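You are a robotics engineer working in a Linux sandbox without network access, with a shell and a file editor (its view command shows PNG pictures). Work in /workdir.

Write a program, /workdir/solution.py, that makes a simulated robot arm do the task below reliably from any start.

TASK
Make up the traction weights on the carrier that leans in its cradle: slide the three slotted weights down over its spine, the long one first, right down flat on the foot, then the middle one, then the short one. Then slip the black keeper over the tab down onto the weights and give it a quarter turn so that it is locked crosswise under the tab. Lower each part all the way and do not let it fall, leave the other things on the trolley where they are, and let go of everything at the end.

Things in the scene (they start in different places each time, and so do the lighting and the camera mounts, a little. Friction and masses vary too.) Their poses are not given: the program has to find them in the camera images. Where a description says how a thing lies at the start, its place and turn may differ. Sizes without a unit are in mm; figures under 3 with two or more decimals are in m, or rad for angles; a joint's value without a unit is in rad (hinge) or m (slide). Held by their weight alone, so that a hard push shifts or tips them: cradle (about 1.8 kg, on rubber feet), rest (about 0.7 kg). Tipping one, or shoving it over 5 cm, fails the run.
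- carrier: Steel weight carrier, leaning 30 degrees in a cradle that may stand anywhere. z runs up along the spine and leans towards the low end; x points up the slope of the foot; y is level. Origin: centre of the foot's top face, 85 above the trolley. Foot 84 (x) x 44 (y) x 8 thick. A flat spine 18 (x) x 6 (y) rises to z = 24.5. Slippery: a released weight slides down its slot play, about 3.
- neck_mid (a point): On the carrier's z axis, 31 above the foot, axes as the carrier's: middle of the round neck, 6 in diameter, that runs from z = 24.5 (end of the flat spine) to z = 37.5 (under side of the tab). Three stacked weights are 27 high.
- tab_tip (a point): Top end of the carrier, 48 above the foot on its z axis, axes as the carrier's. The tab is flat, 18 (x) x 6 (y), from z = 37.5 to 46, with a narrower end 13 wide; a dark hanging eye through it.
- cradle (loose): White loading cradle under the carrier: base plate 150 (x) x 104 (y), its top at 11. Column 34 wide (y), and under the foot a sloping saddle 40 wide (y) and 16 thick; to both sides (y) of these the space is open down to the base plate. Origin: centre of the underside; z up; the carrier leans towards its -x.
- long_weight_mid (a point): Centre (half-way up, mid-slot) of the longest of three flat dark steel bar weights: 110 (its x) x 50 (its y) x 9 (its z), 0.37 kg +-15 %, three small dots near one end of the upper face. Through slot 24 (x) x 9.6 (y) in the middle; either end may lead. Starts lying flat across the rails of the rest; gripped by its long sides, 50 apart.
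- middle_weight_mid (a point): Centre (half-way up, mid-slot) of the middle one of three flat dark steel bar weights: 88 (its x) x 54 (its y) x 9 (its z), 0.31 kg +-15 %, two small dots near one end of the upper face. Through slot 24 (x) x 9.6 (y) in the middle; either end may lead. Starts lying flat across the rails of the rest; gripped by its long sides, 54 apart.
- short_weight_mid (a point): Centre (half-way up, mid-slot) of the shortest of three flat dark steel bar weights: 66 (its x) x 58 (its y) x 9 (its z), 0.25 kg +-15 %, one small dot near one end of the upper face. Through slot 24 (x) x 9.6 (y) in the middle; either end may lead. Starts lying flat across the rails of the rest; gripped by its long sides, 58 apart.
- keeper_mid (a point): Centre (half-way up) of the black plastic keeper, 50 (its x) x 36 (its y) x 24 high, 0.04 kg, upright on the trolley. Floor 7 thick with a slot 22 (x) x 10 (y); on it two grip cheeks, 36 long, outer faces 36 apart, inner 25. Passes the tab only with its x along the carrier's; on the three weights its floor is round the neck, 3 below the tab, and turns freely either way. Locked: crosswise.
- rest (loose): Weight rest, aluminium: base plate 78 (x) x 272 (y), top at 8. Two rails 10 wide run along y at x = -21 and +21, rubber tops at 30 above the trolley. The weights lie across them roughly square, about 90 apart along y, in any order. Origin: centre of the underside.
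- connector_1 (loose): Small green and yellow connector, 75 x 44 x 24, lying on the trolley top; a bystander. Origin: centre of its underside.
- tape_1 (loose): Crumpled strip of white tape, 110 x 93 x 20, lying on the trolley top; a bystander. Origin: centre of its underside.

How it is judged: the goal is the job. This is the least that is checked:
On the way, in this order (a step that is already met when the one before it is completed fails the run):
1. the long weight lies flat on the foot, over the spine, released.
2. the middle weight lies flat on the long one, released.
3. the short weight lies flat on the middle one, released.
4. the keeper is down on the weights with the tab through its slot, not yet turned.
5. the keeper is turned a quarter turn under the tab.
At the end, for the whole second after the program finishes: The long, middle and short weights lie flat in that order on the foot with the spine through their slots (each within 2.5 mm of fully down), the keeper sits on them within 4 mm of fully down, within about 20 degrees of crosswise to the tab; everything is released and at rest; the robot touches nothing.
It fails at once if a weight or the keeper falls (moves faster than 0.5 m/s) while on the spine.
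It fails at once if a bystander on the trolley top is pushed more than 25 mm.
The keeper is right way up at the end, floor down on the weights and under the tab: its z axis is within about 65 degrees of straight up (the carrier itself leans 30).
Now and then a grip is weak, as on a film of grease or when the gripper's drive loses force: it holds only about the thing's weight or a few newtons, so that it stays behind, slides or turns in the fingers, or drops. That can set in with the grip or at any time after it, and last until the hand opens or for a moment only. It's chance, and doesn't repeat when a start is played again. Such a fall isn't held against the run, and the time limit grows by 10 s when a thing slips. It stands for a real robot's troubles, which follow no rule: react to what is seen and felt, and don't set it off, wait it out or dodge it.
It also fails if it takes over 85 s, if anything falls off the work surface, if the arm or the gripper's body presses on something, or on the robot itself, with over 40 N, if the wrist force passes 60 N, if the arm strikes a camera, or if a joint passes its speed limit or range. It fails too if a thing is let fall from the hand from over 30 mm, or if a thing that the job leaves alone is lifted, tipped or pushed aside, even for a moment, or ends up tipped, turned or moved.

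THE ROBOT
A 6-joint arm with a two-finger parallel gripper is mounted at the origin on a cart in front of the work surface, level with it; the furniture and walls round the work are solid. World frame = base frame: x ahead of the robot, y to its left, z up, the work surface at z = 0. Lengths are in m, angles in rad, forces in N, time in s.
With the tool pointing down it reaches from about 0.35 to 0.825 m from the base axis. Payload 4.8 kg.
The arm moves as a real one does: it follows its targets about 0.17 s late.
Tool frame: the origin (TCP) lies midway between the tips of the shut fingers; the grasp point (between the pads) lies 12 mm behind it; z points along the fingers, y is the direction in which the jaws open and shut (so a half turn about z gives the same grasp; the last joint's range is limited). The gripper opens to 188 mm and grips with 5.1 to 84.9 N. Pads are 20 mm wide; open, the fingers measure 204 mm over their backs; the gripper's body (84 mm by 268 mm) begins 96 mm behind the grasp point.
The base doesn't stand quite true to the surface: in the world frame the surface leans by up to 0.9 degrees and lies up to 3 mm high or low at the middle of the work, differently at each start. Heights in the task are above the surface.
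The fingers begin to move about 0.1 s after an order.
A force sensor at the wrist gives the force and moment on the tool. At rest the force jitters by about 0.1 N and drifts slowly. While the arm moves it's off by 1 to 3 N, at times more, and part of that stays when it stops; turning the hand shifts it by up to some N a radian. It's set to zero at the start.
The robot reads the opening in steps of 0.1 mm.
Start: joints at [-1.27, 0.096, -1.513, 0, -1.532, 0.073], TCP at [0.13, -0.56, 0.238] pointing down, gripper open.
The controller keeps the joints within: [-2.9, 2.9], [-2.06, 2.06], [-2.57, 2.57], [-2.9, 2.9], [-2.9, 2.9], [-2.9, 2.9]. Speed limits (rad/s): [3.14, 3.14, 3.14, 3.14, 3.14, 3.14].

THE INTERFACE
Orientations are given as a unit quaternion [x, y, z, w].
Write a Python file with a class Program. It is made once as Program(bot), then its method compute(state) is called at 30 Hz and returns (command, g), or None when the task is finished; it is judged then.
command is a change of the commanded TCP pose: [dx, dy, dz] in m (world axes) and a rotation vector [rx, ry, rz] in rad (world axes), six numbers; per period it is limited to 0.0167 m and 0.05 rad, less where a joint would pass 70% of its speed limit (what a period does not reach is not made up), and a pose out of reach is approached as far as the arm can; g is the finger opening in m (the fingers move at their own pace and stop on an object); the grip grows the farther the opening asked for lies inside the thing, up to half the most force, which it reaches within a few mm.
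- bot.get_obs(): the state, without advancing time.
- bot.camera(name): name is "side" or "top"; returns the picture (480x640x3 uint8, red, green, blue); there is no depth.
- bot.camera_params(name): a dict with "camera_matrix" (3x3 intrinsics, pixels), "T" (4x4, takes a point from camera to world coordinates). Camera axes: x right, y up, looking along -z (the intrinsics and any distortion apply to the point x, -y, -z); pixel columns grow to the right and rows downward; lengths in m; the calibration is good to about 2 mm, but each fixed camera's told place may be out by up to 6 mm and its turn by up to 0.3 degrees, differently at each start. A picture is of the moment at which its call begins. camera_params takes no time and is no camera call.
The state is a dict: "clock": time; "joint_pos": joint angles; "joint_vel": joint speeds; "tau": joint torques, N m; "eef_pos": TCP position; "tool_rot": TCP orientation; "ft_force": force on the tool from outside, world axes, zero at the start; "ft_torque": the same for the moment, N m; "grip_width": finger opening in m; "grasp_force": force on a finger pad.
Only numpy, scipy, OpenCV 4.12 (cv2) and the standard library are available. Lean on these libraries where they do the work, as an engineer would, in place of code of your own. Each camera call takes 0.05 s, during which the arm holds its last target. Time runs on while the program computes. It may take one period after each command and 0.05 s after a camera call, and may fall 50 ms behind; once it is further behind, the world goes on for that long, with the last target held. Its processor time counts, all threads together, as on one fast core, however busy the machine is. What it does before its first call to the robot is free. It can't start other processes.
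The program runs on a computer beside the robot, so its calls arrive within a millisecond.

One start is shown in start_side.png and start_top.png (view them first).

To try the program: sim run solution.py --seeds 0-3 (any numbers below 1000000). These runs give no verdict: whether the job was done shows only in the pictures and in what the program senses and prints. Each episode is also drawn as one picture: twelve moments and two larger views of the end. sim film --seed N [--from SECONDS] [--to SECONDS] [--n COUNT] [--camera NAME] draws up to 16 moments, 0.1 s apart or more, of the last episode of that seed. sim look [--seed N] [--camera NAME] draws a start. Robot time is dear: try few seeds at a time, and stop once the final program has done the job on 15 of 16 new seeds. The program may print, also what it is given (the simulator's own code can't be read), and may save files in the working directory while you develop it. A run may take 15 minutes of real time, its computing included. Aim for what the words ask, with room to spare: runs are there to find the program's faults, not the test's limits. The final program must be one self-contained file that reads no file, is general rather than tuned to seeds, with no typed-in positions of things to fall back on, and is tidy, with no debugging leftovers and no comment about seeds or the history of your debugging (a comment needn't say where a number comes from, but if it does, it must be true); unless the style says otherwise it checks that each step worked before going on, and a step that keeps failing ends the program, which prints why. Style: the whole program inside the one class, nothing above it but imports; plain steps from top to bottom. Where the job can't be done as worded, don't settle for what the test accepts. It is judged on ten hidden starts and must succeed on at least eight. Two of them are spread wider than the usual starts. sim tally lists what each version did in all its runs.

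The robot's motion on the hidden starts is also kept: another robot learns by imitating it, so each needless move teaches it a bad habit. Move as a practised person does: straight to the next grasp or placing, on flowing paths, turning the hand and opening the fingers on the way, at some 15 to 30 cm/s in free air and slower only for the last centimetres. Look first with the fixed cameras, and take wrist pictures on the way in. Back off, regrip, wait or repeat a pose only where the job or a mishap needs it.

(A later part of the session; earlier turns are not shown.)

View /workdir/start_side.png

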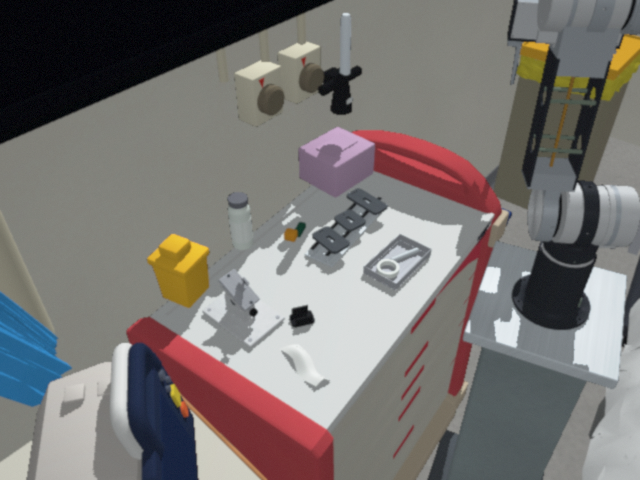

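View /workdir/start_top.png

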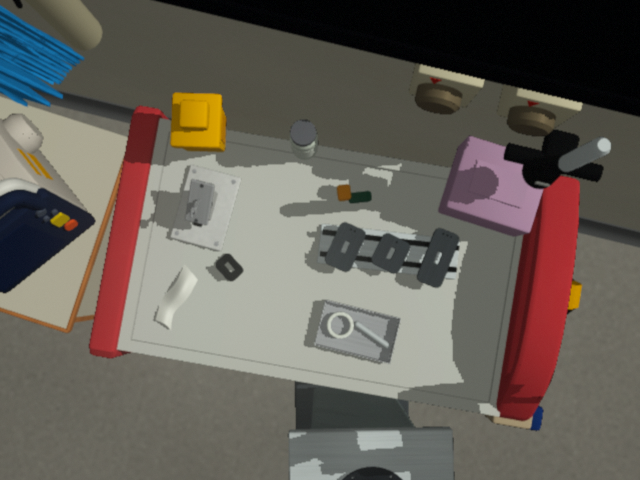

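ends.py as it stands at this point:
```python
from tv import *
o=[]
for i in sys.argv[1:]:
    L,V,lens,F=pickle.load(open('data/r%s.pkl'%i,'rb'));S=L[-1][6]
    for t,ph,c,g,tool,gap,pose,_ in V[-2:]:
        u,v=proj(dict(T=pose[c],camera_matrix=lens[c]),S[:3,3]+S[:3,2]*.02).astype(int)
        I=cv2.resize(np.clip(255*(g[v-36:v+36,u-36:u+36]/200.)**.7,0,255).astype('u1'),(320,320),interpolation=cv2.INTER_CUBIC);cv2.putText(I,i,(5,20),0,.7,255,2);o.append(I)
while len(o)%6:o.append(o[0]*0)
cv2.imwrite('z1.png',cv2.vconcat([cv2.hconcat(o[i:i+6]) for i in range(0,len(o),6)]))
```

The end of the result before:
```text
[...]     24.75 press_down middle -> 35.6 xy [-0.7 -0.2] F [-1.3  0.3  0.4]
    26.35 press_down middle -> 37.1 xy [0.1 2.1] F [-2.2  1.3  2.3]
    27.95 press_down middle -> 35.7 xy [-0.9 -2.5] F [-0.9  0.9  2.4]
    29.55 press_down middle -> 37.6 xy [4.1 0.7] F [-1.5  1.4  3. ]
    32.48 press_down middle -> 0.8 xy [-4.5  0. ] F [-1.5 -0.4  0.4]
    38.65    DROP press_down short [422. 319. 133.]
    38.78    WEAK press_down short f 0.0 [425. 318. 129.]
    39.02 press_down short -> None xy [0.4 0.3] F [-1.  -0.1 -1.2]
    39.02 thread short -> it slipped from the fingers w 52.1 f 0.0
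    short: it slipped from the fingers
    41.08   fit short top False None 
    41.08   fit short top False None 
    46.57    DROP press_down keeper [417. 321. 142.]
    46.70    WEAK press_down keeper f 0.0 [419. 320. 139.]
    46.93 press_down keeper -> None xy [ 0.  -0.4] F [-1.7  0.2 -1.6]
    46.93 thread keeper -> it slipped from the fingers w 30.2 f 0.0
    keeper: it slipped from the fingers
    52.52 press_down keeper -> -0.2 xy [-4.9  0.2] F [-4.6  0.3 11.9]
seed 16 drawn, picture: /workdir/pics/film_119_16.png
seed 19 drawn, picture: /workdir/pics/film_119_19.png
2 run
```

```bash
cd /workdir && python3 ends.py 16 19; cat tl.py | head -20; sim tally | tail -2
```

View /workdir/z1.png

View /workdir/pics/film_119_16.png

```text
import pickle,sys,numpy as np
from scipy.spatial.transform import Rotation as Rot
np.set_printoptions(precision=1,suppress=True,linewidth=200,sign=' ',floatmode='fixed')
L,V,lens,F=pickle.load(open('data/r%s.pkl'%sys.argv[1],'rb'));a,b=float(sys.argv[2]),float(sys.argv[3]);k=int(sys.argv[4]) if len(sys.argv)>4 else 1
for st,ph,w,trim,g,cpu,S,H in L[::k]:
    if a<=st['clock']<=b and w is not None:
        p=st['eef_pos'];q=w[:3,3];f=st['ft_force']
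        if ph.split(' ')[0] in('press_down','thread','lock','release'): p=(p-S[:3,3])@S[:3,:3];q=(q-S[:3,3])@S[:3,:3];f=f@S[:3,:3]
        print('%.2f %-14s'%(st['clock'],ph[:14]),p*1e3,q*1e3,'trim',trim[:3]*1e3,'F',f,'T',st['ft_torque']*10,'w %.1f %.1f'%(st['grip_width']*1e3,st['grasp_force']),'cpu %d'%(cpu*1e3))
version 11, dev.py: 2 runs, on seeds 16,19; peak wrist force 15 N, highest fall 11 mm, largest shift of a thing to be left alone 0 mm
The program as it stands hasn't run.
```

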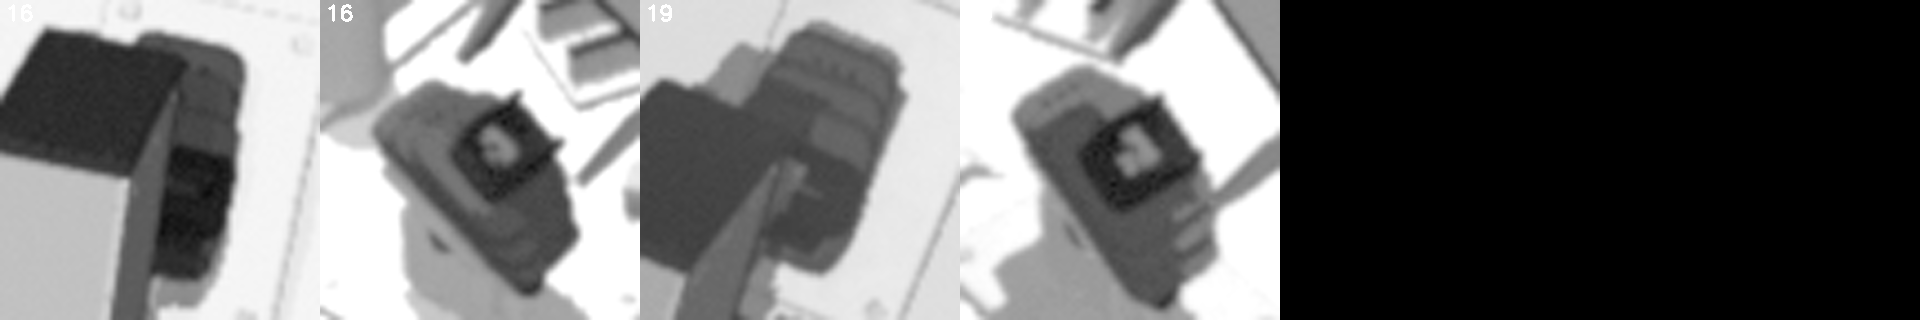

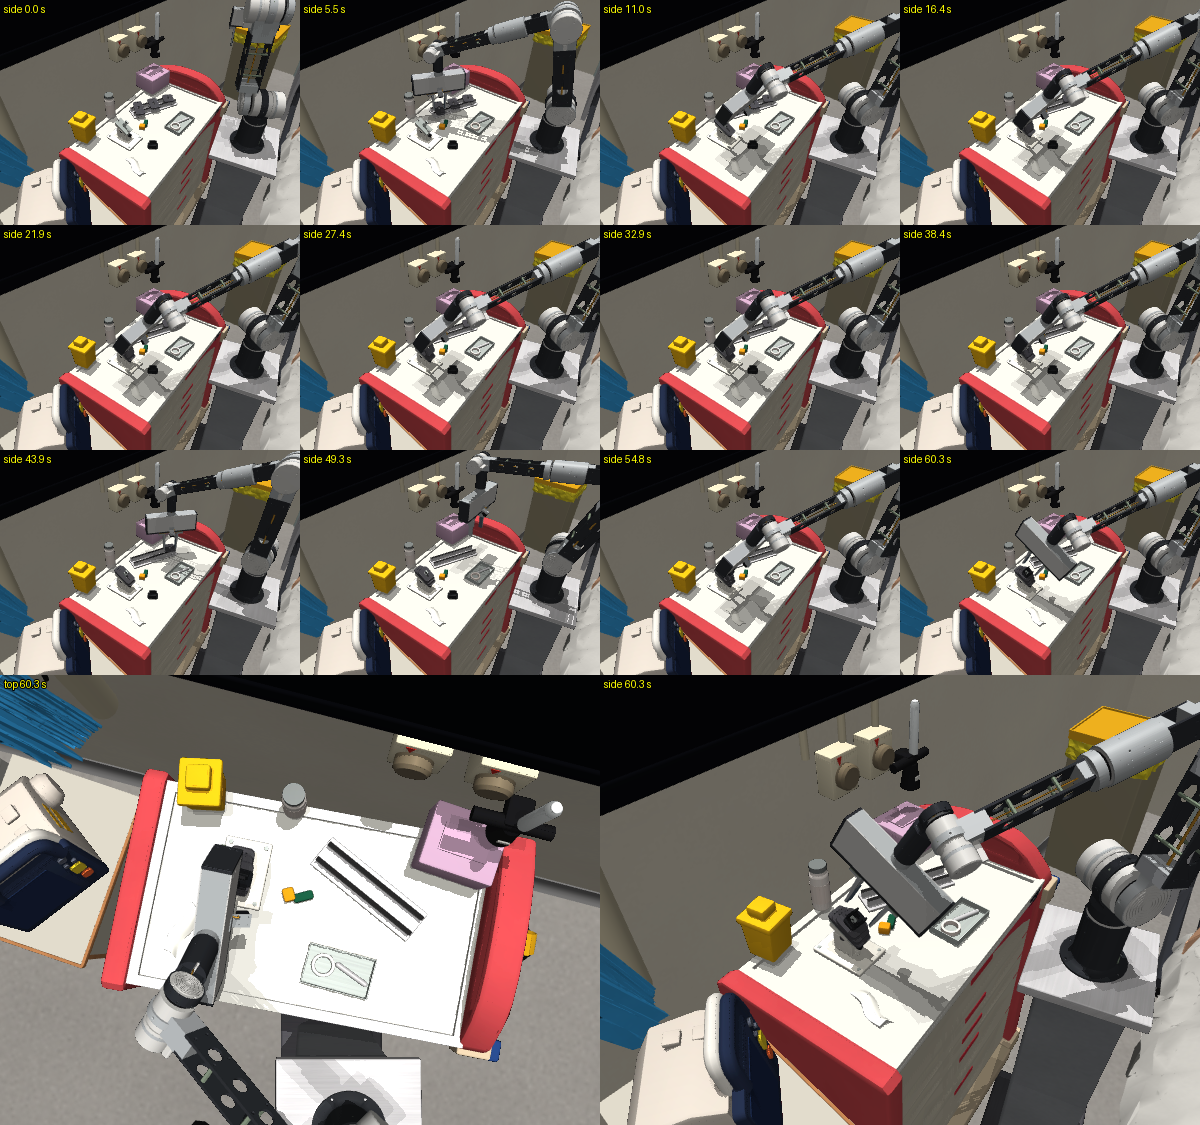

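```bash
cd /workdir && sim run solution.py --seeds 200-203 | tee -a final.log
```

```text
seed 200: ran (33.67 s, 0.81 s of it while the program computed)
  peaks (forces smoothed over 0.04 s; joint_speed as a share of its limit): {'wrist_N': 14.66, 'joint_speed': 0.43}
seed 201: ran (35.67 s, 0.87 s of it while the program computed)
  peaks (forces smoothed over 0.04 s; joint_speed as a share of its limit): {'wrist_N': 13.58, 'joint_speed': 0.43}
seed 202: ran (44.1 s, 0.87 s of it while the program computed)
  peaks (forces smoothed over 0.04 s; joint_speed as a share of its limit): {'wrist_N': 12.36, 'joint_speed': 0.44}
  printed:
    middle: the grip faltered, so it was put back
    keeper: the grip faltered, so it was put back
seed 203: ran (38.92 s, 0.78 s of it while the program computed)
  peaks (forces smoothed over 0.04 s; joint_speed as a share of its limit): {'wrist_N': 7.06, 'joint_speed': 0.48}
seed 200 drawn, picture: /workdir/pics/film_123_200.png
seed 201 drawn, picture: /workdir/pics/film_123_201.png
seed 202 drawn, picture: /workdir/pics/film_123_202.png
seed 203 drawn, picture: /workdir/pics/film_123_203.png
4 run
```

```bash
cd /workdir && cat > fe.py <<'F'
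import sys,glob,os,cv2,numpy as np
o=[]
for s in sys.argv[1:]:
    I=cv2.imread(max(glob.glob('pics/film_*_%s.png'%s),key=os.path.getmtime))
    top,side=I[-450:,:600],I[-450:,600:]
    def up(a,size): return (255*(cv2.resize(a,size,interpolation=cv2.INTER_CUBIC)/255.)**.6).astype('u1')
    A=up(side[165:315,175:325],(750,750));cv2.putText(A,s,(8,30),0,1,(255,0,0),2);o.append(A)
while len(o)%2:o.append(o[0]*0)
cv2.imwrite('z1.png',cv2.vconcat([cv2.hconcat(o[i:i+2]) for i in range(0,len(o),2)]))
F
python3 fe.py 200 201 202 203
```

View /workdir/z1.png

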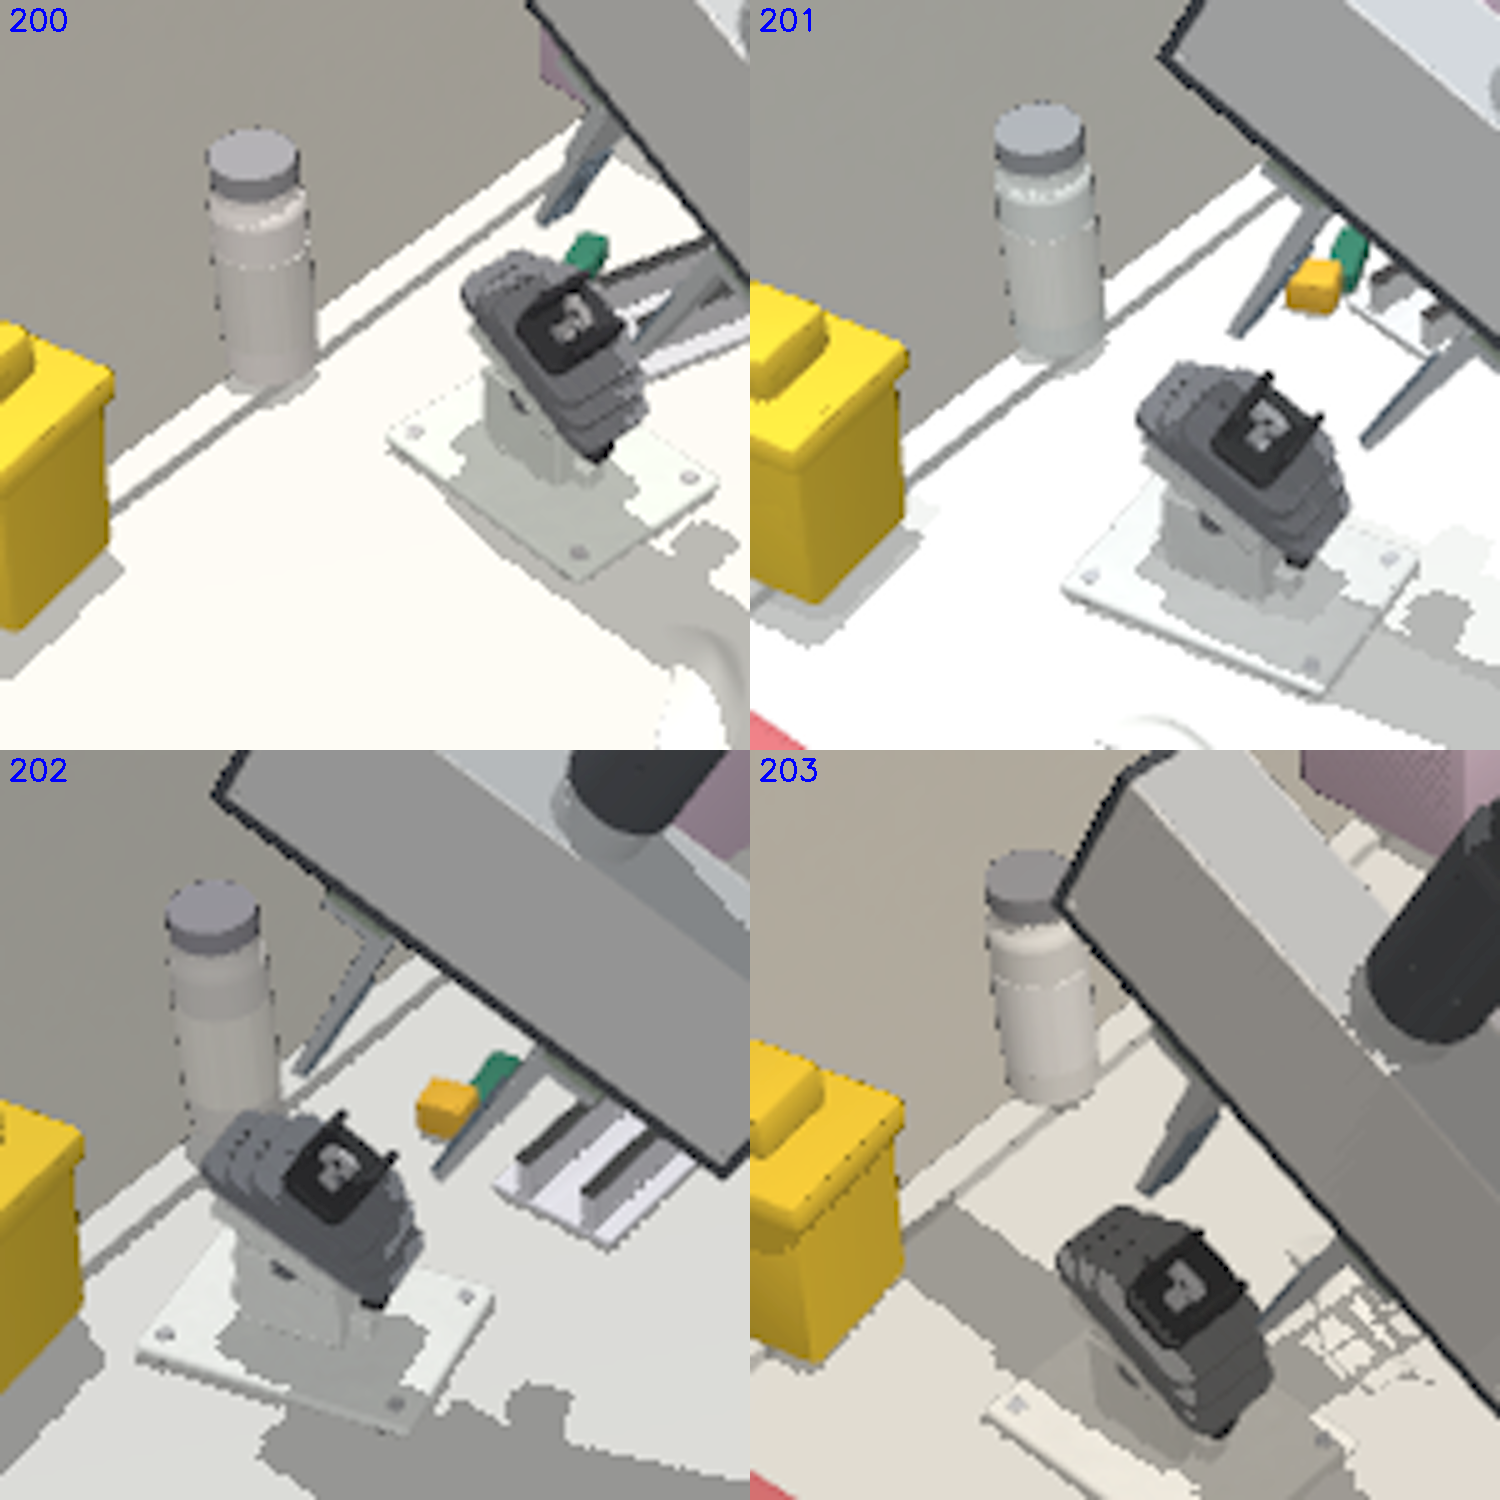

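```bash
cd /workdir && sim run solution.py --seeds 204-207 | tee -a final.log; python3 fe.py 204 205 206 207
```

View /workdir/z1.png

```text
seed 204: ran (36.84 s, 0.84 s of it while the program computed)
  peaks (forces smoothed over 0.04 s; joint_speed as a share of its limit): {'wrist_N': 11.03, 'joint_speed': 0.52}
seed 205: ran (40.28 s, 0.83 s of it while the program computed)
  peaks (forces smoothed over 0.04 s; joint_speed as a share of its limit): {'wrist_N': 16.72, 'joint_speed': 0.57}
  printed:
    keeper: the grip faltered, so it was put back
seed 206: ran (37.97 s, 0.9 s of it while the program computed)
  peaks (forces smoothed over 0.04 s; joint_speed as a share of its limit): {'wrist_N': 10.99, 'joint_speed': 0.43}
seed 207: ran (2.13 s, 0.73 s of it while the program computed)
  peaks (forces smoothed over 0.04 s; joint_speed as a share of its limit): {'wrist_N': 2.04, 'joint_speed': 0.01}
  printed:
    Stopped: cannot make out 'middle' from above
seed 204 drawn, picture: /workdir/pics/film_127_204.png
seed 205 drawn, picture: /workdir/pics/film_127_205.png
seed 206 drawn, picture: /workdir/pics/film_127_206.png
4 run
Traceback (most recent call last):
  File "/workdir/fe.py", line 4, in <module>
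    I=cv2.imread(max(glob.glob('pics/film_*_%s.png'%s),key=os.path.getmtime))
                 ~~~^^^^^^^^^^^^^^^^^^^^^^^^^^^^^^^^^^^^^^^^^^^^^^^^^^^^^^^^
ValueError: max() iterable argument is empty
```

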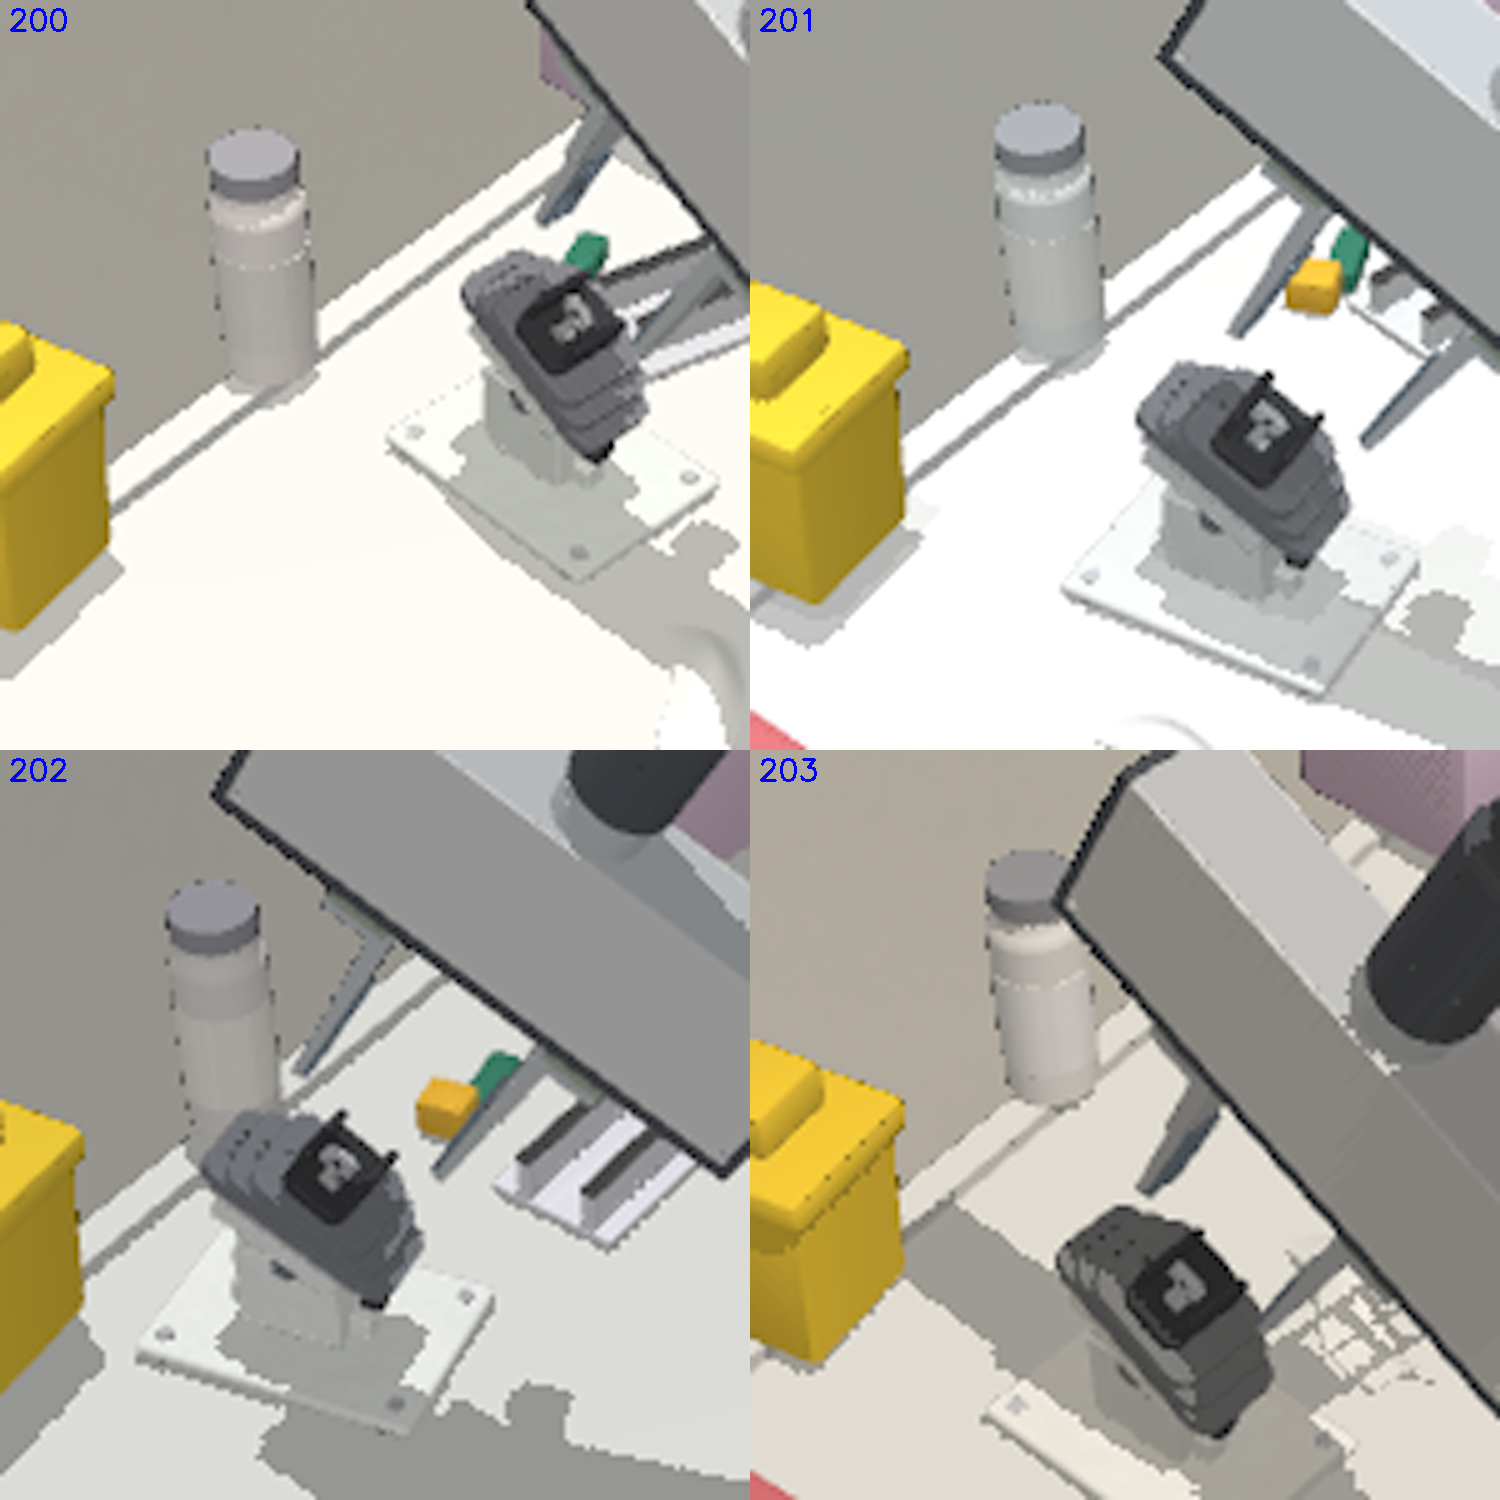

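```bash
cd /workdir && cat grab.py common.py; python3 fe.py 204 205 206
```

View /workdir/z1.png

```text
import numpy as np, os, pickle, time
class Program:
    def __init__(s, bot):
        d={}
        for c in ('top','side'):
            d[c]=[bot.camera(c) for _ in range(2)]; d[c+'_p']=bot.camera_params(c)
        d['obs']=bot.get_obs()
        import hashlib
        n='data/g_%d.pkl'%time.time_ns()
        pickle.dump(d,open(n,'wb')); print(n)
    def compute(s, st): return None
import pickle,cv2,numpy as np
def load(i): return pickle.load(open('data/s%d.pkl'%i,'rb'))
def proj(p,X):
    T=p['T'];K=p['camera_matrix'];c=(np.asarray(X)-T[:3,3])@T[:3,:3]
    return np.stack([K[0,2]+K[0,0]*c[...,0]/-c[...,2],K[1,2]+K[1,1]*c[...,1]/c[...,2]],-1)
def back(p,uv,z):
    T=p['T'];K=p['camera_matrix']
    d=T[:3,:3]@np.array([(uv[0]-K[0,2])/K[0,0],-(uv[1]-K[1,2])/K[1,1],-1]);return T[:3,3]+d*(z-T[2,3])/d[2]
G=[(176,188),(660-520,130),(1166-1040,175),(180,563-370),(629-520,525-370),(1245-1040,578-370),(117,867-740),(639-520,880-740),(1238-1040,921-740),(215,1262-1110),(634-520,1264-1110),(1183-1040,1262-1110),
(163,160),(668-520,135),(1210-1040,158),(177,552-370),(688-520,524-370),(1220-1040,498-370),(181,918-740),(642-520,956-740),(1206-1040,938-740),(163,1263-1110),(717-520,1282-1110),(1202-1040,1243-1110)]
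G=[(u+80,v+60) for u,v in G]
```

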